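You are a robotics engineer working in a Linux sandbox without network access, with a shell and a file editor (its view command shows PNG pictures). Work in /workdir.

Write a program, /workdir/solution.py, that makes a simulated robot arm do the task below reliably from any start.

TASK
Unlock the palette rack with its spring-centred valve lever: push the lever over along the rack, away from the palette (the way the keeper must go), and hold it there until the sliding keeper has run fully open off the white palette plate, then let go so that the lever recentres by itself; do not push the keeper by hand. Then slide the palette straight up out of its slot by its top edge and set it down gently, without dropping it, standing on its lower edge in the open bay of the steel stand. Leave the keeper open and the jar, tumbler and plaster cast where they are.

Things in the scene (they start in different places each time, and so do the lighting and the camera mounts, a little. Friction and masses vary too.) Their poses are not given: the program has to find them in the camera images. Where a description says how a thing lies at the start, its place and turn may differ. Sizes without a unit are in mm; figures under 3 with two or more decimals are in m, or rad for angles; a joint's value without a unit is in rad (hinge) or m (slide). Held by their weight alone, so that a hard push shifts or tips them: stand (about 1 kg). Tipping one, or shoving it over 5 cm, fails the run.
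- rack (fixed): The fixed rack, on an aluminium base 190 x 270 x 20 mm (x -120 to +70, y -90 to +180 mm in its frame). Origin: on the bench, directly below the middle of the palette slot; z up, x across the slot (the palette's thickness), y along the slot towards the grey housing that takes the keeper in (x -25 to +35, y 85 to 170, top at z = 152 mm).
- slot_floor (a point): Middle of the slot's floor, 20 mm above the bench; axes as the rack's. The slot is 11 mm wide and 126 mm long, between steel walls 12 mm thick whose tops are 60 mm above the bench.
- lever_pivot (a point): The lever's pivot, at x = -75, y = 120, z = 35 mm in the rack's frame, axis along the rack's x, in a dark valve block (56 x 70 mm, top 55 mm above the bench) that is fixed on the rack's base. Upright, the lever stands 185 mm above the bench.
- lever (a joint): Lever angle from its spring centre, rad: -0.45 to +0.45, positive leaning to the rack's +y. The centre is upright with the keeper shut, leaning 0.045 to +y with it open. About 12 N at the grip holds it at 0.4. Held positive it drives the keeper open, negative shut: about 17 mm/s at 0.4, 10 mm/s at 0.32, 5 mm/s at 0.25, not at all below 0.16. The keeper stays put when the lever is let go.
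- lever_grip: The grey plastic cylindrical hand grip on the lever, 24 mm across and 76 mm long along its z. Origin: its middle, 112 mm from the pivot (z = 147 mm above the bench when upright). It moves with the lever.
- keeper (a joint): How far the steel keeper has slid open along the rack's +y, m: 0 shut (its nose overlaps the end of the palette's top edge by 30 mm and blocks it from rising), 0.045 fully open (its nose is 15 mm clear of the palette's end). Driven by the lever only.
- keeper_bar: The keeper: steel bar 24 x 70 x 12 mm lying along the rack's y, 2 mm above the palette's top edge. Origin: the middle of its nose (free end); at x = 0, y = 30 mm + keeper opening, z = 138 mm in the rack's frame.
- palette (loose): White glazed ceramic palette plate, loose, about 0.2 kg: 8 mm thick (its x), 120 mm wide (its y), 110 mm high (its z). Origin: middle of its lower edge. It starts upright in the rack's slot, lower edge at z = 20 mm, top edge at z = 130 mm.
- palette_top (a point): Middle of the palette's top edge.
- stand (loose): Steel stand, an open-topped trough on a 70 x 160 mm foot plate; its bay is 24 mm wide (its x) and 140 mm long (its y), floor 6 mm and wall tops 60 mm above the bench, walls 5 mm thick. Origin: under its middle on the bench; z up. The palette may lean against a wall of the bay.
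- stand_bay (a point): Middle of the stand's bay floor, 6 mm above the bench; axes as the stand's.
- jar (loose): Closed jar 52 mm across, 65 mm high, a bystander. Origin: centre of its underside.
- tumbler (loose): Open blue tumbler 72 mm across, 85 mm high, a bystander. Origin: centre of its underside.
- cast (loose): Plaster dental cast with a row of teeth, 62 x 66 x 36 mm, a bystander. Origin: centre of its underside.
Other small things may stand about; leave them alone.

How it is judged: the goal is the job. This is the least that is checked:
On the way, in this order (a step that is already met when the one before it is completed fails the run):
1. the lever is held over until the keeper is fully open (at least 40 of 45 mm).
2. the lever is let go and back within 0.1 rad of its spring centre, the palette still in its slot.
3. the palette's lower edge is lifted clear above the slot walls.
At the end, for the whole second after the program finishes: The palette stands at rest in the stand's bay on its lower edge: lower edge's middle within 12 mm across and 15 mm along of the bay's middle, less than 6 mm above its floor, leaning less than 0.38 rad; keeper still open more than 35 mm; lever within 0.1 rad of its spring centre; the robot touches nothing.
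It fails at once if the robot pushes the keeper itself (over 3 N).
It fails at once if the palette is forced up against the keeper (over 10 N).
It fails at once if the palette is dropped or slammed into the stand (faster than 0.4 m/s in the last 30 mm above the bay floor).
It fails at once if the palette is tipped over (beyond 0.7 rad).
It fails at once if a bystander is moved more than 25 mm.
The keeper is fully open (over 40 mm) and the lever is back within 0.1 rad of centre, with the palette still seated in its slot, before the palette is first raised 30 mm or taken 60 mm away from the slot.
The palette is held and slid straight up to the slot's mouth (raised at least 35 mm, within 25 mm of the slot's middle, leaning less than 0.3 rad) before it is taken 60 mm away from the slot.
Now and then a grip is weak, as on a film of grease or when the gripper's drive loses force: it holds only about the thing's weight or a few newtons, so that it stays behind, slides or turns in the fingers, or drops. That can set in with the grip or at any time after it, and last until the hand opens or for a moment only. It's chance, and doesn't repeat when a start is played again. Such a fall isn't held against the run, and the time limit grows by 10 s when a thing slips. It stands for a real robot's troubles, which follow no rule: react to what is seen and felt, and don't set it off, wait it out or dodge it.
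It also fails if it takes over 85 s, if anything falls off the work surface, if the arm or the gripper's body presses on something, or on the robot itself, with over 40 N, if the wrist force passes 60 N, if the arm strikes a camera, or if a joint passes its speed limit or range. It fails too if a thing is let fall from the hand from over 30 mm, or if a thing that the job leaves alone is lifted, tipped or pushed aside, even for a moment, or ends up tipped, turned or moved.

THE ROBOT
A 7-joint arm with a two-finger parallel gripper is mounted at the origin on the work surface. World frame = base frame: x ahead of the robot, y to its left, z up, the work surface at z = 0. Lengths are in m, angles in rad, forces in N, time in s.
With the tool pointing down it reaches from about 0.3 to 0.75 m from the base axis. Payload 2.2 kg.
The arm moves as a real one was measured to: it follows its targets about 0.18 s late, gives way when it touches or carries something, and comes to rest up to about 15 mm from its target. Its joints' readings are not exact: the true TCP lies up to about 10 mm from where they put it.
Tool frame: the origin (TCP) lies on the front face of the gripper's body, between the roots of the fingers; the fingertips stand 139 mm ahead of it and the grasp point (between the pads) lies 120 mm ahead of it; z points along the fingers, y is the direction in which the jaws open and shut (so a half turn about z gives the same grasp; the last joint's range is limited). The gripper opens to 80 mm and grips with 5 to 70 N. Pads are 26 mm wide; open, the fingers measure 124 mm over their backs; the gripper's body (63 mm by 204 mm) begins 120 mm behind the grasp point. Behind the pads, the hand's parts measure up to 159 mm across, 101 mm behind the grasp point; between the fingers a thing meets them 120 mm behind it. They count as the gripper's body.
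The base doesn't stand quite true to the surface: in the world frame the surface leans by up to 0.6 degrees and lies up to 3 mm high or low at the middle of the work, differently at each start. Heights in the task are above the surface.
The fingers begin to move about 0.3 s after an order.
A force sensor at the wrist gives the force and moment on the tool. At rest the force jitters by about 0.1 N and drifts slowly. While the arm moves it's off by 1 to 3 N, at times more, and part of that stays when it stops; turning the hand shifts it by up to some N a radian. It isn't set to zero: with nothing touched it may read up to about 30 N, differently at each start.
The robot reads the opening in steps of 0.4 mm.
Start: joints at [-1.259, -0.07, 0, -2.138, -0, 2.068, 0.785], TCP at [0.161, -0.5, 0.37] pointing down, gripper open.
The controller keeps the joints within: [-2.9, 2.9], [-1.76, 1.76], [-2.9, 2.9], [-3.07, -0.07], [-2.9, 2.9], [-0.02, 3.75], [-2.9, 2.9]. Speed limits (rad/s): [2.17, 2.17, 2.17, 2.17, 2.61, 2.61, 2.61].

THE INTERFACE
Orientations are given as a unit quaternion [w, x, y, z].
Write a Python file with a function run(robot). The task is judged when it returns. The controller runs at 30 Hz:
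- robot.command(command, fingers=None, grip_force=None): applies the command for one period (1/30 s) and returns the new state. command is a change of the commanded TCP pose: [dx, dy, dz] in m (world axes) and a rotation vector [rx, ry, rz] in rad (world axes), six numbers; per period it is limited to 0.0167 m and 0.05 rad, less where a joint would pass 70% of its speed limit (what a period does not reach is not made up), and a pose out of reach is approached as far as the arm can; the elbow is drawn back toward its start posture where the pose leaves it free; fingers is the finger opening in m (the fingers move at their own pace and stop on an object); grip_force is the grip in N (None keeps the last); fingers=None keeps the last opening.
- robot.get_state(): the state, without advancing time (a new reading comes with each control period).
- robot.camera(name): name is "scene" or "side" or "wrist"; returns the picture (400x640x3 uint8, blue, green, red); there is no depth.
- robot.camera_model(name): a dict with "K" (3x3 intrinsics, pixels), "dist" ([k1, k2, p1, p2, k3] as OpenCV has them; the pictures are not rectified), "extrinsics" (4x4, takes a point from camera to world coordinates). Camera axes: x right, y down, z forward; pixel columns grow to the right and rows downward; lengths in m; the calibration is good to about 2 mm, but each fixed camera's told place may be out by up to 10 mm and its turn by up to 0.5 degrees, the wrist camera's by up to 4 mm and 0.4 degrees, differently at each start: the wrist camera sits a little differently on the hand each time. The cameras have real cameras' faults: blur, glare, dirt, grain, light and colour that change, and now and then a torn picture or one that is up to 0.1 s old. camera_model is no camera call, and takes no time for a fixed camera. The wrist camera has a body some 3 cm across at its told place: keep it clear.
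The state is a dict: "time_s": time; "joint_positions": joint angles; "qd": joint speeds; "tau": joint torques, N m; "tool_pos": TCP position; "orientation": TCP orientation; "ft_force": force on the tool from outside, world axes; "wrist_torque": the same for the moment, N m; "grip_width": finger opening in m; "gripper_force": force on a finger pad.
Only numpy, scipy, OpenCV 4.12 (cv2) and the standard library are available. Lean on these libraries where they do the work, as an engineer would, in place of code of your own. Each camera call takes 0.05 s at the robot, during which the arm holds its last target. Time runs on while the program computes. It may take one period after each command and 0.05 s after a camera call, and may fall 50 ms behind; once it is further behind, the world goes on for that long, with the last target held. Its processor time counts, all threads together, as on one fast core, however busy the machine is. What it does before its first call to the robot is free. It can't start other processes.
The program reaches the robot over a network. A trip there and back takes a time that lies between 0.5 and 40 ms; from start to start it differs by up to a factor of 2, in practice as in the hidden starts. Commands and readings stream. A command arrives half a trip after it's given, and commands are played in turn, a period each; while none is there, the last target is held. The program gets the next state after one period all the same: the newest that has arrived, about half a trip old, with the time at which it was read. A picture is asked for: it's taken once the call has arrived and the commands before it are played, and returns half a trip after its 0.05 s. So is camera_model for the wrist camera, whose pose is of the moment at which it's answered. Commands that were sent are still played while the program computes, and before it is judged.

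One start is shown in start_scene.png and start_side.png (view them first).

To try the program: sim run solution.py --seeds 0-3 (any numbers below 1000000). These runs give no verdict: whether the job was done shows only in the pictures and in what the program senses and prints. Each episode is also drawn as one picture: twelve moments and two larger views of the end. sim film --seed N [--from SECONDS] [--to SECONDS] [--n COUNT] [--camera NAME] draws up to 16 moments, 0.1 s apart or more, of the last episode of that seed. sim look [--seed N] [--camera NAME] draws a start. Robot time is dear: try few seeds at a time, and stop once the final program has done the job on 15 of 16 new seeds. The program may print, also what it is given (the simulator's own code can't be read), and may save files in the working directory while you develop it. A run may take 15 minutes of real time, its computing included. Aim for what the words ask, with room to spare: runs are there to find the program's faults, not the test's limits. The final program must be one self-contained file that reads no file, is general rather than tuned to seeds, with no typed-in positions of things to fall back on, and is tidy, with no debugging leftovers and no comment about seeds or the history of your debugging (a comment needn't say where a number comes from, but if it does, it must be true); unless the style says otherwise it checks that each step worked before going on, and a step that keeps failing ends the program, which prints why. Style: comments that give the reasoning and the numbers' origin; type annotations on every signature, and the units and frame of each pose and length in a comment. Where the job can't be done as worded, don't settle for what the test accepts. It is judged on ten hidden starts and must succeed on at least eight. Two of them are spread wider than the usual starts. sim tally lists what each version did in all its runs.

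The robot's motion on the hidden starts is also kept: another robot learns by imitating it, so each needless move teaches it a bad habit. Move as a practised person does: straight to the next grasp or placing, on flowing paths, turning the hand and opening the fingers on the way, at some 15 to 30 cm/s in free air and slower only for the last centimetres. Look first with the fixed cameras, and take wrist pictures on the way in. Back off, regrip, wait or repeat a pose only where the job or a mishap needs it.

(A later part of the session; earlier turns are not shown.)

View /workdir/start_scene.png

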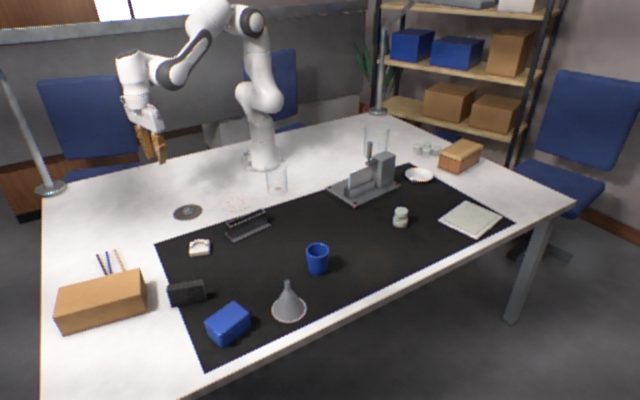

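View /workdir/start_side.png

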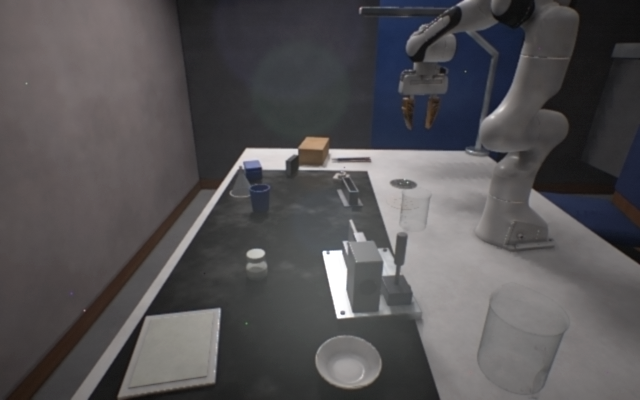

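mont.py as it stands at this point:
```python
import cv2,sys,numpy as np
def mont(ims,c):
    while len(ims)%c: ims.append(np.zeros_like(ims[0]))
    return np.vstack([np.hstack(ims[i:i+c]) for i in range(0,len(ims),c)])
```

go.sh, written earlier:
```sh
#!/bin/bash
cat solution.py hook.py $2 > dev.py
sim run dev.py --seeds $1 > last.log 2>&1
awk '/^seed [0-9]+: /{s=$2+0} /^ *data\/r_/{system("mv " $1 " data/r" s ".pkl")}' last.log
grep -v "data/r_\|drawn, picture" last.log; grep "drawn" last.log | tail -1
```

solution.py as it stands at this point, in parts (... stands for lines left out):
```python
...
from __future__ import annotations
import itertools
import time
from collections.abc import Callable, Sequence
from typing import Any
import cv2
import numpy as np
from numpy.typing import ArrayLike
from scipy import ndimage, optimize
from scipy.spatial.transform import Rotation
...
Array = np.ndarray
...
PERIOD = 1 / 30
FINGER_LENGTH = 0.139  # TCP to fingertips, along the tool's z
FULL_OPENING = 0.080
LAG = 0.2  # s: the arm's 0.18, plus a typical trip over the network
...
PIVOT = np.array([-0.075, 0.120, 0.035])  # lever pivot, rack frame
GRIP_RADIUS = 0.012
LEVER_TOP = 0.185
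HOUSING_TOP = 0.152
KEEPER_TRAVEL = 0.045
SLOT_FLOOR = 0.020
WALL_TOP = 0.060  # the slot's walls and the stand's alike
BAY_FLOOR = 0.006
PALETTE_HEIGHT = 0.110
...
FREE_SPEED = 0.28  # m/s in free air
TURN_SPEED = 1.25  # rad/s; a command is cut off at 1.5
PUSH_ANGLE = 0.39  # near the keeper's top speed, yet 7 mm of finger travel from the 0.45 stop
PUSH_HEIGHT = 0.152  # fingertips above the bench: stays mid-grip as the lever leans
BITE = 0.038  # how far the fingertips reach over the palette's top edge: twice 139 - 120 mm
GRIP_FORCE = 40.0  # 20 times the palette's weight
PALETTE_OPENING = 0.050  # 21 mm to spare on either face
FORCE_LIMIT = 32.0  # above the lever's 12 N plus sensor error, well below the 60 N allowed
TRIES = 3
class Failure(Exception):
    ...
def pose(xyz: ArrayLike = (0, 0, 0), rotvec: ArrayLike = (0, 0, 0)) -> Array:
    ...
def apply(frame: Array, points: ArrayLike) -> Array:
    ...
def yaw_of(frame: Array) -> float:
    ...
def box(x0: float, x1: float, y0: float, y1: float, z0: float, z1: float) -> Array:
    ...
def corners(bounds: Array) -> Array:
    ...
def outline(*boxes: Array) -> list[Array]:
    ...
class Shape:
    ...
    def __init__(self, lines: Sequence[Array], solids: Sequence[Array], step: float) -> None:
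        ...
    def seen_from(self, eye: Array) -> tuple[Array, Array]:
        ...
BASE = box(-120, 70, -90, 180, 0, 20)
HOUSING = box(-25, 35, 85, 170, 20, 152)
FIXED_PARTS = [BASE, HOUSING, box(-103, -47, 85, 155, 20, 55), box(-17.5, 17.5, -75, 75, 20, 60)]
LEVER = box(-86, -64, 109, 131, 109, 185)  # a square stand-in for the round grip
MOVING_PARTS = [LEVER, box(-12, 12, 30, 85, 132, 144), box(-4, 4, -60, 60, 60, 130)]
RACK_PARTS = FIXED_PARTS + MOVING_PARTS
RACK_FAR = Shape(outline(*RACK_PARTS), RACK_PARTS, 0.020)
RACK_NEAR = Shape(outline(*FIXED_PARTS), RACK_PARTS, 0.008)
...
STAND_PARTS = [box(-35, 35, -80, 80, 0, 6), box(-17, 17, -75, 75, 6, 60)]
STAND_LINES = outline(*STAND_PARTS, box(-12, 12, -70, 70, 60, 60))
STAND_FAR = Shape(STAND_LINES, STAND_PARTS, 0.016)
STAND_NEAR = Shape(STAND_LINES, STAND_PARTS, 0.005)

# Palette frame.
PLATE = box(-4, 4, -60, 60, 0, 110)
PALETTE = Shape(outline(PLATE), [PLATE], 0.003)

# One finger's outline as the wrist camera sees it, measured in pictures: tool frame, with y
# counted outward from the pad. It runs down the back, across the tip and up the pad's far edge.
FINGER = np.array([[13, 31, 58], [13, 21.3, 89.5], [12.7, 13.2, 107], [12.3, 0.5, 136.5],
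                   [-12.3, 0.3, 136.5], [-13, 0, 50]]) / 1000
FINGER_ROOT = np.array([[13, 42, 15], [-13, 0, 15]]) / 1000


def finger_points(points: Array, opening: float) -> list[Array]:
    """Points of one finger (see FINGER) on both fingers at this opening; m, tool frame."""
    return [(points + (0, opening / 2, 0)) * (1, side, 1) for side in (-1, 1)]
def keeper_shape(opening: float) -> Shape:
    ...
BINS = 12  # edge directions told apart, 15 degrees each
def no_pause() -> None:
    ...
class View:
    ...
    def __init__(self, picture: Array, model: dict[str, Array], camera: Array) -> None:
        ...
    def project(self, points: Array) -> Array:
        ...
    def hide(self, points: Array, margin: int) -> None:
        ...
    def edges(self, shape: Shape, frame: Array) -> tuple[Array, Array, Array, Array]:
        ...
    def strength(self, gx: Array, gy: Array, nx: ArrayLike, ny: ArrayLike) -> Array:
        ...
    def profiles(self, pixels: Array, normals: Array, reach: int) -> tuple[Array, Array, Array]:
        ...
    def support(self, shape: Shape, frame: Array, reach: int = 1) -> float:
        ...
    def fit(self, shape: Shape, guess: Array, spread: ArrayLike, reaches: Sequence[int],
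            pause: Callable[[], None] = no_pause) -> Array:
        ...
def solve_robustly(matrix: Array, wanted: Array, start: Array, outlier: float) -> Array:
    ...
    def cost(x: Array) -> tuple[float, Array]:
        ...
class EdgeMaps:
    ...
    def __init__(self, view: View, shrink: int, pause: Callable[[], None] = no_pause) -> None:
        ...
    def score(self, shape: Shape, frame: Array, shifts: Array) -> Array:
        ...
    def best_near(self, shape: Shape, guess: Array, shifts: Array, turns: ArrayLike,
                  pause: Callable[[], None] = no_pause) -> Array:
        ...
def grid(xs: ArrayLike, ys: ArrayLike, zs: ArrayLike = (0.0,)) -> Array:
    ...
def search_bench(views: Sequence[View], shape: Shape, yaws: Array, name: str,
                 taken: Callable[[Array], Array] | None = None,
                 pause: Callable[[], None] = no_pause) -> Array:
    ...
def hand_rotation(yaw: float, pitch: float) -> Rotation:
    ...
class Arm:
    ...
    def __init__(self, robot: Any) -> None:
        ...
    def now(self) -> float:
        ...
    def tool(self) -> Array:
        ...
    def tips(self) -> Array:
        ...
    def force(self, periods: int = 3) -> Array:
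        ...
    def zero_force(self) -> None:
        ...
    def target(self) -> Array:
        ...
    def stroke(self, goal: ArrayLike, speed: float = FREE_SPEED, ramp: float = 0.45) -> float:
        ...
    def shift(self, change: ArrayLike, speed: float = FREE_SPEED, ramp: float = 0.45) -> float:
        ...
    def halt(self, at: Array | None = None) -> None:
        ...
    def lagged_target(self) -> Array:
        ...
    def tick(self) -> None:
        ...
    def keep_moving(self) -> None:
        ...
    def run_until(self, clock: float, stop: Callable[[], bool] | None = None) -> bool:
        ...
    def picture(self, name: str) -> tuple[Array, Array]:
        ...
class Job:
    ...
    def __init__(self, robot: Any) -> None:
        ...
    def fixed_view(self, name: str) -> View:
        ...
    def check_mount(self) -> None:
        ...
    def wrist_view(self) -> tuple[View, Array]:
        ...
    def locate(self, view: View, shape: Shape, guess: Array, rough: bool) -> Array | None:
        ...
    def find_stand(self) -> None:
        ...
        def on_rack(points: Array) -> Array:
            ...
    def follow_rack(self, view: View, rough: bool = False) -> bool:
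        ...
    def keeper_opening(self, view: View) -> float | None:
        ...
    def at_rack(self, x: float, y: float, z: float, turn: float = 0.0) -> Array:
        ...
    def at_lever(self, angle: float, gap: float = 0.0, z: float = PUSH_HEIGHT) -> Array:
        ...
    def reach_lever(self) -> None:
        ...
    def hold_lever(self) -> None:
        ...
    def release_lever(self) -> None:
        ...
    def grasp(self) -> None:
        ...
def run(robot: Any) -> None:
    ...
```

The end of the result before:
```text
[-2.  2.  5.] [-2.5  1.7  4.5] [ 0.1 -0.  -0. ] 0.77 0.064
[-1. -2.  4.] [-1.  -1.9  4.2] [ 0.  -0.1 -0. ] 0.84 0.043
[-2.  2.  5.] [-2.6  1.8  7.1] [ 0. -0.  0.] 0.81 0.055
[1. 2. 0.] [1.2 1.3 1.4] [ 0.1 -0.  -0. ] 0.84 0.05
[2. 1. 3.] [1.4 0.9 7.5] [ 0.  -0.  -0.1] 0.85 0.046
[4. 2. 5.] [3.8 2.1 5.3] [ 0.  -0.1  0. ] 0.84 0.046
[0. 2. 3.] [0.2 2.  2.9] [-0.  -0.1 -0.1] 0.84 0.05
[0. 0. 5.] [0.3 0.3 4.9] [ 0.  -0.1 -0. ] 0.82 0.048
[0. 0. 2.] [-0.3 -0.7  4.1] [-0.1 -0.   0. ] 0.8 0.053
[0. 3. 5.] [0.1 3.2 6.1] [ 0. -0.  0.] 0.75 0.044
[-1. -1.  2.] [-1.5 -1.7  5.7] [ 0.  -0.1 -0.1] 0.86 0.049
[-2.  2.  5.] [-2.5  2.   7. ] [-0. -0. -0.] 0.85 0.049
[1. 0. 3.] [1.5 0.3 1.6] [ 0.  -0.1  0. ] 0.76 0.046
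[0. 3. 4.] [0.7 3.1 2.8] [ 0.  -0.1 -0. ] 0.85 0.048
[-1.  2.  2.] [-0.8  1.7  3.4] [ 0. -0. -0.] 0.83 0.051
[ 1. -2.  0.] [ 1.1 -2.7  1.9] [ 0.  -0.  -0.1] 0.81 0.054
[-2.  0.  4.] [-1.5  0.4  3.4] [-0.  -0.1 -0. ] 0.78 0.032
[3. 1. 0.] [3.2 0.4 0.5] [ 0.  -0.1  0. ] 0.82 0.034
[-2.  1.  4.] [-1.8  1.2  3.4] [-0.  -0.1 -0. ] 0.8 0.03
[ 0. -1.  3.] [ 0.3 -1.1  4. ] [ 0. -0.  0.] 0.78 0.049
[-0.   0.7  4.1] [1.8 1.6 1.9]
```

```bash
cd /workdir; python3 - <<'E'
s=open('solution.py').read()
s=s.replace("""[[13, 31, 58], [13, 21.3, 89.5], [12.7, 13.2, 107], [12.3, 0.5, 136.5],
                   [-12.3, 0.3, 136.5], [-13, 0, 50]]""","""[[13, 31, 62], [13, 21.3, 93.5], [12.7, 13.2, 111], [12.3, 0.5, 140],
                   [-12.3, 0.3, 140], [-13, 0, 54]]""")
open('solution.py','w').write(s)
E
./go.sh 0-1
```

```text
seed 0: ran (29.26 s, 2.15 s of it while the program computed)
  peaks (forces smoothed over 0.04 s; joint_speed as a share of its limit): {'wrist_N': 11.54, 'joint_speed': 0.6}
  printed:
    2.57 0.028999999999999998 [-6.5 -8.1 -1.8] [-0.0016  0.0024  0.0094]
    2.8 0.032 [-6.3 -8.1 -1.8] [-0.0016  0.0026  0.0094]
    3.0 0.048 [-6.1 -8.1 -1.7] [-0.0017  0.0027  0.0095]
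    3.2 0.048 [-6.1 -8.2 -1.7] [-0.0017  0.0026  0.0093]
    3.4 0.048 [-6.  -8.1 -1.6] [-0.0018  0.0027  0.0095]
    3.6 0.048 [-5.9 -8.1 -1.5] [-0.0018  0.0027  0.0097]
    3.83 0.048 [-5.7 -8.1 -1.5] [-0.0017  0.0027  0.0096]
    4.07 0.048 [-5.5 -8.1 -1.5] [-0.0017  0.0027  0.0099]
    (array([ 0.612 , -0.2232, -0.0065]), 0.20299541655863212)
    (array([ 0.6129, -0.2122, -0.0158]), 0.19314463437621415)
    (array([ 0.6112, -0.2088, -0.0239]), 0.17590532409496895)
    (array([ 0.6098, -0.2068, -0.0329]), 0.17621444072639267)
    (array([ 0.6082, -0.2097, -0.0388]), 0.19626223418810912)
    (array([ 0.6124, -0.208 , -0.0388]), 0.18363543586025677)
    (array([ 0.6082, -0.2061, -0.0349]), 0.17290438746434164)
    (array([ 0.6074, -0.2053, -0.0249]), 0.17260533034592251)
    (array([ 0.606 , -0.2056, -0.0175]), 0.17105718202655937)
    (array([ 0.6046, -0.2067,  0.0044]), 0.1728144572787228)
    (array([ 0.6045, -0.2067,  0.007 ]), 0.1711680541297721)
    (array([ 0.6043, -0.2063,  0.0082]), 0.17171416498749448)
    (array([ 0.6045, -0.2064,  0.0088]), 0.17274755856613286)
    (array([ 0.6047, -0.2066,  0.0093]), 0.17294102843)
    (array([ 0.6046, -0.2065,  0.0106]), 0.16889110682235636)
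    (array([ 0.6044, -0.2062,  0.0106]), 0.17181096145925215)
    expect 0.08859561493999704
    END t=27.9
seed 1: ran (28.92 s, 2.42 s of it while the program computed)
  peaks (forces smoothed over 0.04 s; joint_speed as a share of its limit): {'wrist_N': 11.3, 'joint_speed': 0.55}
  printed:
    2.47 0.034999999999999996 [ 3.5 -8.   7.4] [-0.0029 -0.0011  0.0096]
    2.64 0.048 [ 3.3 -7.9  7.6] [-0.0029 -0.0011  0.0091]
    2.81 0.048 [ 3.2 -7.9  8.3] [-0.0028 -0.0011  0.0098]
    2.97 0.048 [ 2.9 -7.8  8.7] [-0.0028 -0.0011  0.0099]
    3.18 0.048 [ 2.7 -7.9  8.6] [-0.0028 -0.0013  0.0095]
    3.38 0.048 [ 2.6 -7.9  9.1] [-0.0029 -0.0013  0.009 ]
    3.61 0.048 [ 2.3 -7.8  9.5] [-0.0027 -0.0014  0.0092]
    3.82 0.048 [ 2.3 -7.9  9.5] [-0.0028 -0.0014  0.0091]
    4.02 0.048 [ 2.  -7.8  9.9] [-0.0028 -0.0014  0.0092]
    (array([0.6531, 0.2355, 0.0082]), -0.06387433653120549)
    (array([0.6514, 0.2306, 0.0074]), -0.05882190267115804)
    (array([0.651 , 0.2273, 0.013 ]), -0.058850762529473716)
    (array([0.6493, 0.2215, 0.0065]), -0.0573235409086061)
    (array([0.6515, 0.222 , 0.0066]), -0.05987556789212797)
    (array([0.6509, 0.2224, 0.0141]), -0.05864717120829656)
    (array([0.6498, 0.2214, 0.0074]), -0.05771185653192098)
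    (array([0.6497, 0.2204, 0.0072]), -0.05635809653209885)
    (array([0.6492, 0.2211, 0.0103]), -0.05774947297730131)
    (array([0.6486, 0.2212, 0.0084]), -0.054359575676327945)
    (array([0.6487, 0.2216, 0.0088]), -0.05243138724418318)
    (array([0.6487, 0.2218, 0.0137]), -0.056794934382298386)
    (array([0.6489, 0.2224, 0.0093]), -0.05224319679876847)
    (array([0.649 , 0.2225, 0.008 ]), -0.05063980235969939)
    expect 0.08601047004595333
    END t=27.6
2 run
seed 1 drawn, picture: /workdir/pics/film_24_1.png
```

View /workdir/pics/film_24_1.png

```bash
cd /workdir; cat > lg.py <<'E'
import pickle,sys,numpy as np
np.set_printoptions(precision=1,suppress=True,linewidth=220,floatmode='fixed')
D=pickle.load(open(f'data/r{sys.argv[1]}.pkl','rb')); a,b,k=float(sys.argv[2]),float(sys.argv[3]),int(sys.argv[4])
f0=D['log'][0]['ft_force']
for s in D['log'][::k]:
    if a<=s['time_s']<=b: print('%.2f'%s['time_s'],s['tips']*1000,'err',(s['tips']-s['due'][:3])*1000,'trim',s['trim'][:3]*1000,'F',s['ft_force']-f0,'w %.1f %.1f'%(s['grip_width']*1000,s['gripper_force']))
E
python3 lg.py 1 0 30 5
cat > ov.py <<'E'
from solution import *; import pickle,sys; from mont import *
def toolof(s): return pose(s['tool_pos'],Rotation.from_quat(s['orientation'],scalar_first=True).as_rotvec())
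def mk(D,i):
    p=D['pics'][i]; T=toolof(p['s']); v=View(p['im'],D['lens'],T@D['mount']); v.col=cv2.undistort(p['im'],D['lens']['K'],D['lens']['dist'])
    for f in finger_points(np.vstack([FINGER,FINGER_ROOT]),p['s']['grip_width']): v.hide(apply(T,f),8)
    return v,T
def draw(v,sh,T,c=(0,255,0)):
    for q in v.edges(sh,T)[1]:
        if abs(q).max()<2000: cv2.circle(v.col,tuple(np.round(q).astype(int).tolist()),1,c,-1)
if __name__=='__main__':
    D=pickle.load(open(f'data/r{sys.argv[1]}.pkl','rb')); ims=[]
    idx=eval(sys.argv[2]) if len(sys.argv)>2 else range(len(D['pics']))
    for i in idx:
        p=D['pics'][i]
        if p['name']!='wrist' or i==0: continue
        v,T=mk(D,i)
        for e in D['ev']:
            if e['pic']==i and e['name']=='locate' and e['out'] is not None:
                draw(v,RACK_NEAR if np.linalg.norm((e['out']-e['rack'])[:3,3])<.1 else STAND_NEAR,e['out'])
            if e['pic']==i and e['name']=='follow_palette' and e['held'] is not None: draw(v,PALETTE,T@e['held'],(0,0,255))
        cv2.putText(v.col,f"{i} {p['s']['time_s']:.1f}",(5,20),0,.6,(0,0,255),2); ims.append(v.col)
    cv2.imwrite('m.png',mont(ims,3))
E
python3 ov.py 1 "[7,8,9,10,18,19,20,21,23,25,28,32,36,-2,-1]"
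```

View /workdir/m.png

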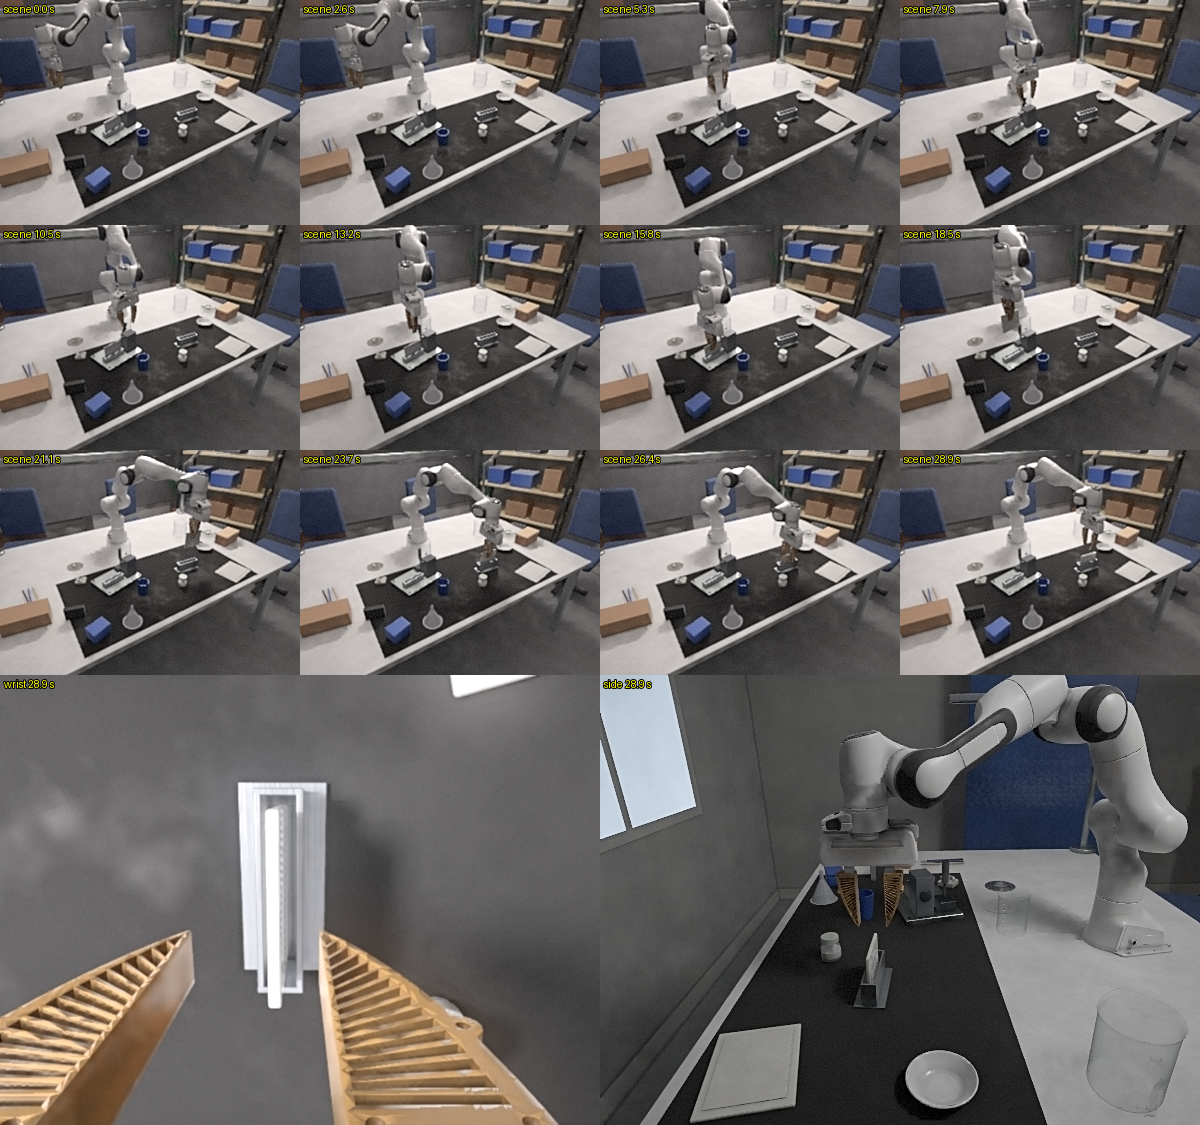

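```text
2.88 [ 161.1 -500.0  232.3] err [-0.0 -0.0  0.0] trim [0.0 0.0 0.0] F [0.0 0.0 0.0] w 80.4 0.0
3.05 [ 161.2 -500.0  232.3] err [-0.1 -0.1  0.0] trim [0.0 0.0 0.0] F [ 0.1 -0.1 -0.1] w 80.4 0.0
3.22 [ 163.8 -499.1  232.3] err [ 0.7 -1.3 -0.2] trim [0.2 0.3 0.0] F [-0.1 -0.2 -0.6] w 80.0 0.0
3.38 [ 178.3 -490.6  231.7] err [ 3.7 -5.8 -1.9] trim [0.4 2.7 0.4] F [-0.5 -2.6 -0.9] w 80.0 0.0
3.55 [ 205.9 -465.2  233.1] err [ 7.2 -7.4 -2.9] trim [0.3 7.8 1.7] F [-0.5  0.2 -2.0] w 80.0 0.0
3.72 [ 239.0 -427.2  238.7] err [ 9.6 -3.7 -0.4] trim [-0.6 13.3  2.8] F [ 2.3  1.3 -0.4] w 80.0 0.0
3.88 [ 270.6 -385.0  245.0] err [10.2  3.8  2.9] trim [-2.3 16.5  2.6] F [ 1.3  2.0 -1.1] w 80.0 0.0
4.05 [ 299.3 -344.7  249.0] err [7.9 9.4 3.8] trim [-3.6 16.7  1.5] F [2.8 5.4 0.7] w 80.0 0.0
4.22 [ 327.3 -308.1  250.8] err [ 5.0 11.2  2.5] trim [-3.8 15.3  0.3] F [2.9 3.4 0.1] w 80.0 0.0
4.38 [ 356.1 -273.3  251.3] err [ 2.7 11.3 -0.1] trim [-3.0 13.5 -0.1] F [2.3 6.1 1.7] w 80.0 0.0
4.55 [ 381.8 -237.1  251.3] err [-2.6 12.7 -3.2] trim [-0.8 11.5  0.8] F [4.9 6.2 1.1] w 80.0 0.0
4.78 [ 416.8 -196.7  258.3] err [-5.8 10.3  0.0] trim [3.4 9.0 1.9] F [2.6 7.7 0.1] w 80.0 0.0
4.95 [ 430.6 -185.8  260.1] err [-2.0 10.0  0.9] trim [6.2 5.8 1.7] F [0.4 7.0 0.0] w 80.0 0.0
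5.12 [ 438.7 -182.3  255.7] err [-0.6  5.9 -0.3] trim [7.4 3.2 1.3] F [1.5 7.6 0.8] w 80.0 0.0
5.28 [ 441.7 -181.0  241.1] err [1.4 6.0 0.7] trim [7.6 0.7 0.1] F [ 0.0  6.5 -0.2] w 80.0 0.0
5.45 [ 453.5 -177.0  215.9] err [5.8 1.6 4.5] trim [ 6.8 -0.4 -3.3] F [2.2 7.5 0.3] w 80.0 0.0
5.68 [ 461.5 -169.6  171.0] err [ 7.6  2.0 -2.1] trim [ 4.1 -0.5 -6.8] F [ 1.7  8.1 -1.8] w 80.0 0.0
5.85 [ 460.2 -169.9  156.2] err [ 6.3  1.6 -6.1] trim [ 1.0 -1.3 -5.6] F [ 1.3  7.7 -0.9] w 80.0 0.0
6.02 [ 458.3 -172.8  151.4] err [ 5.0  0.3 -7.3] trim [-1.4 -1.9 -2.9] F [1.2 8.2 0.1] w 80.0 0.0
6.18 [ 454.7 -174.3  145.3] err [ 4.2  0.3 -4.8] trim [-3.6 -2.1 -1.1] F [1.4 7.0 0.1] w 80.0 0.0
6.35 [ 450.1 -165.8  141.7] err [ 3.5 -1.0 -5.6] trim [-5.6 -1.3  0.8] F [ 0.9  6.6 -1.2] w 80.0 0.4
6.52 [ 446.5 -153.7  143.4] err [ 4.1 -3.3 -3.8] trim [-7.5  0.7  2.9] F [ 3.1  3.2 -2.5] w 80.0 1.9
6.68 [ 442.7 -143.4  146.0] err [ 4.4 -7.3 -1.1] trim [-9.6  3.9  4.0] F [ 3.1  0.4 -2.8] w 80.0 3.0
6.85 [ 439.0 -135.3  149.0] err [  3.9 -10.1   2.0] trim [-11.7   8.5   4.0] F [ 4.6  0.8 -3.1] w 80.0 3.6
7.02 [ 436.7 -131.4  151.1] err [ 2.5 -8.9  4.0] trim [-13.1  12.8   2.7] F [ 5.2 -0.3 -2.0] w 80.0 3.8
7.18 [ 436.0 -129.5  151.0] err [ 1.7 -7.0  4.0] trim [-14.0  16.2   1.0] F [ 4.9 -0.4 -1.6] w 80.0 3.9
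7.35 [ 435.9 -128.4  150.8] err [ 1.6 -5.9  3.7] trim [-14.7  18.9  -0.6] F [ 4.3 -0.9 -0.2] w 80.0 4.1
7.52 [ 435.7 -127.5  150.5] err [ 1.4 -5.1  3.5] trim [-15.3  21.2  -2.1] F [ 4.1 -0.8  0.7] w 80.0 4.2
7.68 [ 435.2 -126.5  150.4] err [ 1.0 -4.0  3.3] trim [-15.9  23.2  -3.5] F [ 5.0 -1.5  0.5] w 80.0 4.3
7.85 [ 434.7 -125.3  150.2] err [ 0.5 -2.8  3.2] trim [-16.2  24.7  -4.8] F [ 5.3 -0.8 -0.2] w 80.0 4.3
8.02 [ 434.3 -124.4  150.1] err [ 0.0 -2.0  3.0] trim [-16.3  25.7  -6.1] F [ 6.1 -1.1  0.1] w 80.0 4.4
8.18 [ 434.1 -123.7  149.9] err [-0.2 -1.2  2.8] trim [-16.3  26.4  -7.4] F [ 6.3 -1.0  0.7] w 80.0 4.5
8.35 [ 433.9 -123.0  149.6] err [-0.4 -0.5  2.6] trim [-16.2  26.8  -8.5] F [ 6.0 -0.9  1.8] w 80.0 4.6
8.52 [ 433.7 -122.4  149.4] err [-0.5  0.0  2.4] trim [-16.0  26.9  -9.5] F [ 5.8 -0.7  2.7] w 80.0 4.7
8.68 [ 433.6 -121.9  149.3] err [-0.7  0.5  2.2] trim [-15.7  26.8 -10.5] F [ 5.9 -0.5  3.3] w 80.0 4.7
8.85 [ 433.5 -121.6  149.1] err [-0.8  0.9  2.0] trim [-15.4  26.5 -11.4] F [ 5.9 -0.4  4.3] w 80.0 4.8
9.02 [ 433.4 -121.2  149.0] err [-0.8  1.2  1.9] trim [-15.1  26.1 -12.2] F [ 5.7 -0.1  4.8] w 80.0 4.8
9.26 [ 433.4 -120.8  148.8] err [-0.9  1.6  1.8] trim [-14.7  25.5 -13.0] F [5.6 0.2 6.0] w 80.0 4.9
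9.49 [ 433.4 -120.7  148.8] err [-0.8  1.7  1.8] trim [-14.4  24.8 -13.7] F [5.2 0.4 6.3] w 80.0 4.9
9.79 [ 433.6 -120.7  148.9] err [-0.7  1.7  1.8] trim [-14.1  24.1 -14.5] F [4.9 0.3 7.3] w 80.0 4.9
10.03 [ 433.6 -120.8  148.7] err [-0.7  1.7  1.6] trim [-13.8  23.4 -15.2] F [4.7 0.3 7.2] w 80.0 4.9
10.26 [ 433.7 -120.8  148.6] err [-0.6  1.7  1.5] trim [-13.5  22.7 -15.8] F [4.5 0.4 7.7] w 80.0 5.0
10.49 [ 433.7 -120.7  148.5] err [-0.5  1.7  1.5] trim [-13.3  22.0 -16.4] F [4.1 0.4 8.1] w 80.0 5.0
10.80 [ 433.8 -120.6  148.2] err [-0.5  1.9  1.2] trim [-13.1  21.2 -17.0] F [3.8 0.4 8.6] w 80.0 5.1
10.97 [ 433.8 -120.6  148.2] err [-0.5  1.9  1.2] trim [-12.9  20.4 -17.5] F [3.9 0.4 8.8] w 80.0 5.1
11.13 [ 433.9 -120.8  148.2] err [-0.4  1.7  1.2] trim [-12.7  19.6 -18.0] F [3.7 1.0 8.7] w 80.0 5.0
11.30 [ 435.5 -126.0  148.5] err [-0.5  2.6  1.4] trim [-12.4  18.4 -18.5] F [2.9 3.1 8.3] w 80.0 4.2
11.47 [ 438.7 -139.7  146.4] err [-3.1  8.5 -0.9] trim [-11.4  14.8 -18.9] F [4.0 3.4 4.0] w 80.0 2.6
11.63 [ 440.4 -154.4  142.2] err [-7.3 13.9 -7.8] trim [ -8.9   8.6 -17.3] F [2.0 5.0 0.3] w 80.0 0.9
11.87 [ 442.7 -163.6  157.9] err [ -7.0  11.6 -23.9] trim [-5.3  2.5 -9.1] F [0.9 7.2 0.6] w 80.0 0.0
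12.03 [ 448.6 -166.7  179.8] err [ -1.1   8.4 -18.3] trim [-3.4 -1.8  1.3] F [ 2.9  7.2 -0.2] w 80.0 0.0
12.20 [ 455.5 -174.3  203.5] err [ 2.6  4.0 -6.5] trim [-3.5 -4.8  8.4] F [0.9 8.9 1.9] w 80.0 0.0
12.37 [ 463.2 -187.6  217.1] err [-1.2  2.5  6.7] trim [-3.2 -7.0  8.7] F [ 0.1  7.6 -0.0] w 80.0 0.0
12.53 [ 473.5 -203.4  222.1] err [-5.7  1.7 11.5] trim [-0.6 -9.3  4.8] F [-1.3  8.4  1.7] w 75.2 0.0
12.70 [ 488.5 -220.4  218.9] err [-5.5 -0.3  8.3] trim [  3.1 -10.9   0.4] F [-2.4  9.0  3.1] w 59.5 0.0
12.87 [ 506.2 -237.6  212.9] err [-2.6 -2.5  2.1] trim [  6.2 -11.7  -2.0] F [-1.1  9.2 -0.9] w 50.3 0.0
13.03 [ 523.5 -255.4  208.7] err [-0.0 -5.2 -2.1] trim [  8.0 -11.4  -2.1] F [-4.4  9.8  1.2] w 49.9 0.0
13.20 [ 539.5 -272.3  207.8] err [ 1.2 -7.1 -3.1] trim [  9.0 -10.1  -0.9] F [-4.6  9.6  1.4] w 49.9 0.0
13.37 [ 553.9 -286.0  205.4] err [ 1.5 -6.4 -2.3] trim [ 9.6 -8.4 -0.0] F [-5.3  9.7  1.4] w 49.9 0.0
13.53 [ 560.4 -292.9  192.3] err [ 0.2 -5.3 -1.4] trim [ 9.7 -6.6 -0.4] F [-6.4  8.6  0.2] w 49.9 0.0
13.77 [ 565.7 -295.1  163.6] err [ 4.7 -6.5  1.5] trim [ 9.1 -4.3 -2.0] F [-5.2  8.2 -0.3] w 49.9 0.0
13.93 [ 569.2 -295.3  145.9] err [ 8.2 -6.6 -2.2] trim [ 6.4 -1.5 -2.9] F [-6.0  8.6  0.8] w 49.9 0.0
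14.10 [ 567.8 -294.6  123.9] err [ 7.3 -4.9 -1.5] trim [ 3.0  1.0 -4.1] F [-6.0  8.9  0.8] w 49.9 0.0
14.27 [ 562.7 -295.2  102.6] err [ 3.9 -2.3 -3.2] trim [ 0.3  2.3 -4.9] F [-6.5  7.8  0.4] w 49.9 0.0
14.43 [ 558.5 -295.1   89.5] err [ 0.2 -1.2 -4.4] trim [-0.7  2.9 -4.3] F [-6.5  9.0 -0.8] w 49.9 0.0
14.67 [ 557.9 -294.6   86.6] err [-0.4 -0.7 -4.8] trim [-0.4  3.2 -2.4] F [-5.9  8.6  0.2] w 49.9 0.0
14.83 [ 558.2 -294.4   86.7] err [-0.1 -0.5 -4.8] trim [-0.3  3.5 -0.4] F [-6.1  8.7  0.1] w 49.9 0.0
15.00 [ 558.5 -294.3   87.2] err [ 0.2 -0.4 -4.2] trim [-0.3  3.7  1.6] F [-6.0  8.3  0.3] w 39.3 0.0
15.17 [ 559.1 -294.5   88.9] err [ 0.9 -0.6 -2.5] trim [-0.5  3.8  3.1] F [-6.4  8.3 -0.1] w 22.8 0.0
15.33 [ 559.5 -294.7   90.4] err [ 1.2 -0.8 -1.0] trim [-1.0  4.1  3.9] F [-7.6  8.3 -1.7] w 6.2 40.2
15.50 [ 559.0 -295.0   90.3] err [ 0.7 -1.1 -1.1] trim [-1.4  4.5  4.3] F [-7.0  8.5 -0.6] w 6.2 40.0
15.67 [ 559.0 -295.0   90.3] err [ 0.8 -1.1 -1.1] trim [-1.7  5.0  4.8] F [-6.8  8.3 -1.1] w 6.2 40.0
15.83 [ 559.1 -294.9   90.3] err [ 0.8 -0.9 -1.2] trim [-2.0  5.5  5.3] F [-6.5  8.1 -1.0] w 6.2 40.0
16.07 [ 558.9 -294.0   90.3] err [ 0.7 -0.1 -1.2] trim [-2.3  5.7  5.8] F [-6.8  8.1 -1.4] w 6.2 40.0
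16.23 [ 558.6 -293.1   90.5] err [ 0.3  0.9 -1.1] trim [-2.5  5.6  6.3] F [-6.3  8.7 -2.4] w 6.2 40.0
16.48 [ 557.7 -292.3   99.6] err [-0.5  1.6 -6.0] trim [-2.5  5.0  8.3] F [-6.4  7.2 -3.8] w 6.2 40.0
16.64 [ 557.5 -292.1  116.0] err [-0.7  1.8 -1.8] trim [-2.2  4.3 10.8] F [-5.4  6.6 -3.1] w 6.2 40.0
16.88 [ 556.7 -290.9  154.7] err [-1.5  3.0  2.0] trim [-1.9  3.4 13.2] F [-6.5  9.1 -1.7] w 6.2 40.0
17.04 [ 555.9 -290.2  176.6] err [-2.3  3.7  8.9] trim [-1.1  2.0 12.7] F [-6.3  8.5 -2.6] w 6.2 40.0
17.27 [ 557.2 -290.5  206.7] err [-1.1  3.4  3.9] trim [-0.2  0.4 11.9] F [-6.3  7.7 -2.7] w 6.2 40.0
17.44 [ 558.3 -290.9  225.1] err [0.0 3.1 7.4] trim [ 0.0 -0.9 12.0] F [-6.5  8.4 -2.4] w 6.2 40.0
17.61 [ 559.0 -291.0  245.5] err [0.8 2.9 2.8] trim [-0.1 -2.2 11.9] F [-7.5  8.8 -2.6] w 6.2 40.0
17.84 [ 559.7 -291.1  275.8] err [1.5 2.8 3.7] trim [-0.6 -3.3 12.9] F [-5.9  9.2 -1.8] w 6.2 40.0
18.01 [ 559.5 -291.6  289.6] err [1.2 2.3 3.7] trim [-1.2 -4.4 11.9] F [-6.5  8.7 -2.0] w 6.2 40.0
18.24 [ 559.0 -292.9  295.0] err [0.7 1.0 3.5] trim [-1.7 -5.1 10.7] F [-6.0  8.6 -1.9] w 6.2 40.0
18.41 [ 558.7 -293.0  294.9] err [0.4 0.6 3.5] trim [-1.9 -5.4  9.3] F [-6.0  7.7 -2.2] w 6.2 40.0
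18.57 [ 563.0 -284.2  294.8] err [ 2.5 -2.7  3.4] trim [-2.0 -4.2  7.8] F [-8.0  6.3 -1.9] w 6.2 40.0
18.74 [ 574.4 -249.7  293.1] err [ 7.5 -4.1  1.6] trim [-3.4  0.4  6.7] F [-7.4  6.0 -1.0] w 6.2 40.0
18.91 [ 584.0 -194.8  292.0] err [8.9 5.0 0.6] trim [-6.3  4.7  6.2] F [-5.2  7.4 -2.4] w 6.2 40.0
19.07 [ 588.9 -139.4  293.0] err [ 5.6 14.4  1.6] trim [-8.9  4.7  5.9] F [-6.6  7.9 -3.0] w 6.2 40.0
19.24 [592.1 -91.7 293.8] err [ 0.5 16.1  2.3] trim [-9.7  1.9  5.1] F [-3.9  8.8 -2.2] w 6.2 40.0
19.41 [596.2 -49.1 293.0] err [-3.6 12.9  1.5] trim [-8.5 -0.5  4.2] F [-5.1  7.5 -2.3] w 6.2 40.0
19.57 [600.0  -6.9 293.0] err [-8.0  9.1  1.5] trim [-5.6 -1.4  3.6] F [-5.2  9.1 -2.3] w 6.2 40.0
19.74 [602.3  36.7 291.4] err [-13.9   6.8  -0.1] trim [-0.6 -0.9  3.1] F [-6.1  7.9 -2.0] w 6.2 40.0
19.91 [611.7  81.6 290.2] err [-12.8   5.8  -1.3] trim [6.1 0.3 3.4] F [-5.5  9.4 -2.3] w 6.2 40.0
20.07 [626.3 127.5 289.6] err [-6.4  5.7 -1.8] trim [11.0  1.7  4.1] F [-7.1  9.5 -1.7] w 6.2 40.0
20.31 [641.6 182.7 288.3] err [-0.9  6.0 -3.2] trim [12.9  3.3  5.0] F [-5.2  9.1 -3.4] w 6.2 40.0
20.62 [653.4 225.1 282.6] err [ 3.7  8.0 -3.9] trim [12.8  2.5  6.1] F [-5.4  9.3 -3.0] w 6.2 40.0
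20.85 [655.4 228.7 269.2] err [ 4.0  2.6 -0.6] trim [11.1  0.7  6.3] F [-5.2  8.9 -2.7] w 6.2 40.0
21.15 [661.7 231.9 245.1] err [ 9.7  1.1 -0.1] trim [8.4 0.4 4.4] F [-4.1 10.0 -3.4] w 6.2 40.0
21.38 [661.8 230.1 219.8] err [10.9  2.6 -0.4] trim [ 4.0 -0.4  2.9] F [-4.6  8.7 -2.9] w 6.2 40.0
21.68 [659.9 223.9 188.5] err [ 9.4  1.0 -6.8] trim [-0.4 -1.4  3.4] F [-3.4  9.3 -1.6] w 6.2 40.0
21.93 [656.1 220.9 171.0] err [ 5.5 -1.0 -4.7] trim [-3.6 -1.6  4.7] F [-4.7  9.0 -3.2] w 6.2 40.0
22.23 [651.8 218.8 167.7] err [ 2.0 -2.3 -2.5] trim [-5.2 -0.9  6.1] F [-4.0  9.4 -2.6] w 6.2 40.0
22.52 [649.0 219.1 170.3] err [-0.1 -1.9  0.3] trim [-5.7  0.0  6.6] F [-4.5  9.3 -2.1] w 6.2 40.0
22.69 [648.2 219.8 170.3] err [-0.7 -1.4  0.3] trim [-5.5  0.8  6.4] F [-4.2  9.2 -2.0] w 6.2 40.0
22.86 [647.7 220.9 169.8] err [-1.0 -0.9 -0.1] trim [-5.2  1.3  6.3] F [-3.9  9.8 -1.9] w 6.2 40.0
23.02 [647.0 221.5 166.6] err [-1.9 -0.8  1.1] trim [-4.7  1.7  5.9] F [-4.2  9.6 -2.0] w 6.2 40.0
23.19 [645.5 221.2 156.7] err [-3.4 -1.3  4.2] trim [-3.6  2.1  3.8] F [-3.6  9.2 -1.8] w 6.2 40.0
23.36 [645.2 221.1 138.8] err [-3.8 -1.4  2.9] trim [-2.1  2.7  0.7] F [-5.5  8.8 -1.1] w 6.2 40.0
23.52 [646.1 221.4 117.6] err [-2.9 -1.1 -1.6] trim [-0.6  3.2 -1.2] F [-4.1  9.2 -3.4] w 6.2 40.0
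23.69 [647.4 221.9 100.9] err [-1.6 -0.6 -5.0] trim [ 0.4  3.6 -1.0] F [-4.2  9.7 -3.2] w 6.2 40.0
23.86 [648.4 222.2  94.4] err [-0.6 -0.3 -6.4] trim [0.9 3.8 1.0] F [-4.7  9.5 -2.6] w 6.2 40.0
24.02 [649.1 222.6  94.1] err [ 0.1  0.1 -2.8] trim [1.0 3.8 2.8] F [-4.3  9.8 -2.5] w 6.2 40.0
24.19 [649.5 222.9  93.6] err [0.5 0.4 1.0] trim [0.9 3.8 3.0] F [-4.6  9.3 -1.7] w 6.2 40.0
24.36 [649.7 222.9  90.7] err [0.7 0.4 2.2] trim [0.6 3.6 1.9] F [-4.4  8.9 -2.3] w 6.2 40.0
24.52 [649.4 222.8  85.2] err [0.4 0.3 0.9] trim [0.4 3.4 0.8] F [-3.8  9.5 -2.9] w 6.2 40.0
24.69 [649.2 222.6  79.3] err [ 0.2  0.1 -0.9] trim [0.2 3.3 0.4] F [-4.4  9.8 -2.7] w 6.2 40.0
24.86 [649.4 222.6  75.8] err [ 0.4  0.1 -0.7] trim [0.1 3.3 0.6] F [-4.5  9.3 -0.2] w 6.2 40.0
25.02 [649.8 222.9  75.9] err [ 0.8  0.4 -0.1] trim [-0.2  3.2  0.7] F [-4.5  9.3 -0.6] w 6.2 40.0
25.19 [649.8 222.8  75.8] err [ 0.8  0.3 -0.2] trim [-0.5  3.0  0.7] F [-4.5  9.0 -0.2] w 6.2 40.0
25.43 [649.8 222.8  75.8] err [ 0.8  0.3 -0.2] trim [-0.8  2.9  0.8] F [-4.9  9.3  0.6] w 6.2 40.0
25.59 [649.8 222.8  75.7] err [ 0.8  0.3 -0.3] trim [-1.2  2.8  0.9] F [-5.0  9.2  1.1] w 6.2 40.0
25.76 [649.8 222.8  75.7] err [ 0.8  0.2 -0.3] trim [-1.5  2.7  1.1] F [-4.5  9.3 -0.2] w 11.0 0.0
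25.93 [649.8 222.9  75.7] err [ 0.8  0.3 -0.3] trim [-1.9  2.6  1.2] F [-4.2  9.6 -0.0] w 26.8 0.0
26.09 [649.8 223.0  75.6] err [ 0.8  0.4 -0.4] trim [-2.2  2.4  1.3] F [-4.2  9.4 -0.0] w 43.3 0.0
26.26 [649.8 222.9  75.6] err [ 0.8  0.4 -0.4] trim [-2.5  2.2  1.5] F [-4.2  9.5 -0.1] w 58.4 0.0
26.43 [649.8 222.8  75.6] err [ 0.8  0.2 -0.4] trim [-2.9  2.1  1.6] F [-4.4  9.4 -0.0] w 59.8 0.0
26.59 [649.9 222.7  75.6] err [ 0.9  0.2 -0.4] trim [-3.2  2.0  1.8] F [-4.5  9.7 -0.4] w 59.8 0.0
26.76 [651.4 223.1  80.4] err [ 2.4  0.6 -1.5] trim [-3.7  1.9  2.5] F [-4.4  9.4 -0.6] w 59.8 0.0
26.93 [650.8 222.4 100.6] err [ 1.8 -0.1 -4.2] trim [-4.8  1.7  5.6] F [-4.5 10.2  0.8] w 59.8 0.0
27.09 [648.7 221.4 136.9] err [-0.3 -1.1 -0.3] trim [-5.2  1.9  9.7] F [-5.5 10.0  0.4] w 59.8 0.0
27.26 [646.4 221.2 168.4] err [-2.6 -1.4  8.3] trim [-4.7  2.5 10.3] F [-4.8  9.2  2.2] w 59.8 0.0
27.43 [645.1 221.3 177.7] err [-3.9 -1.2 11.7] trim [-3.4  3.0  6.4] F [-4.3  9.7  0.6] w 59.8 0.0
```

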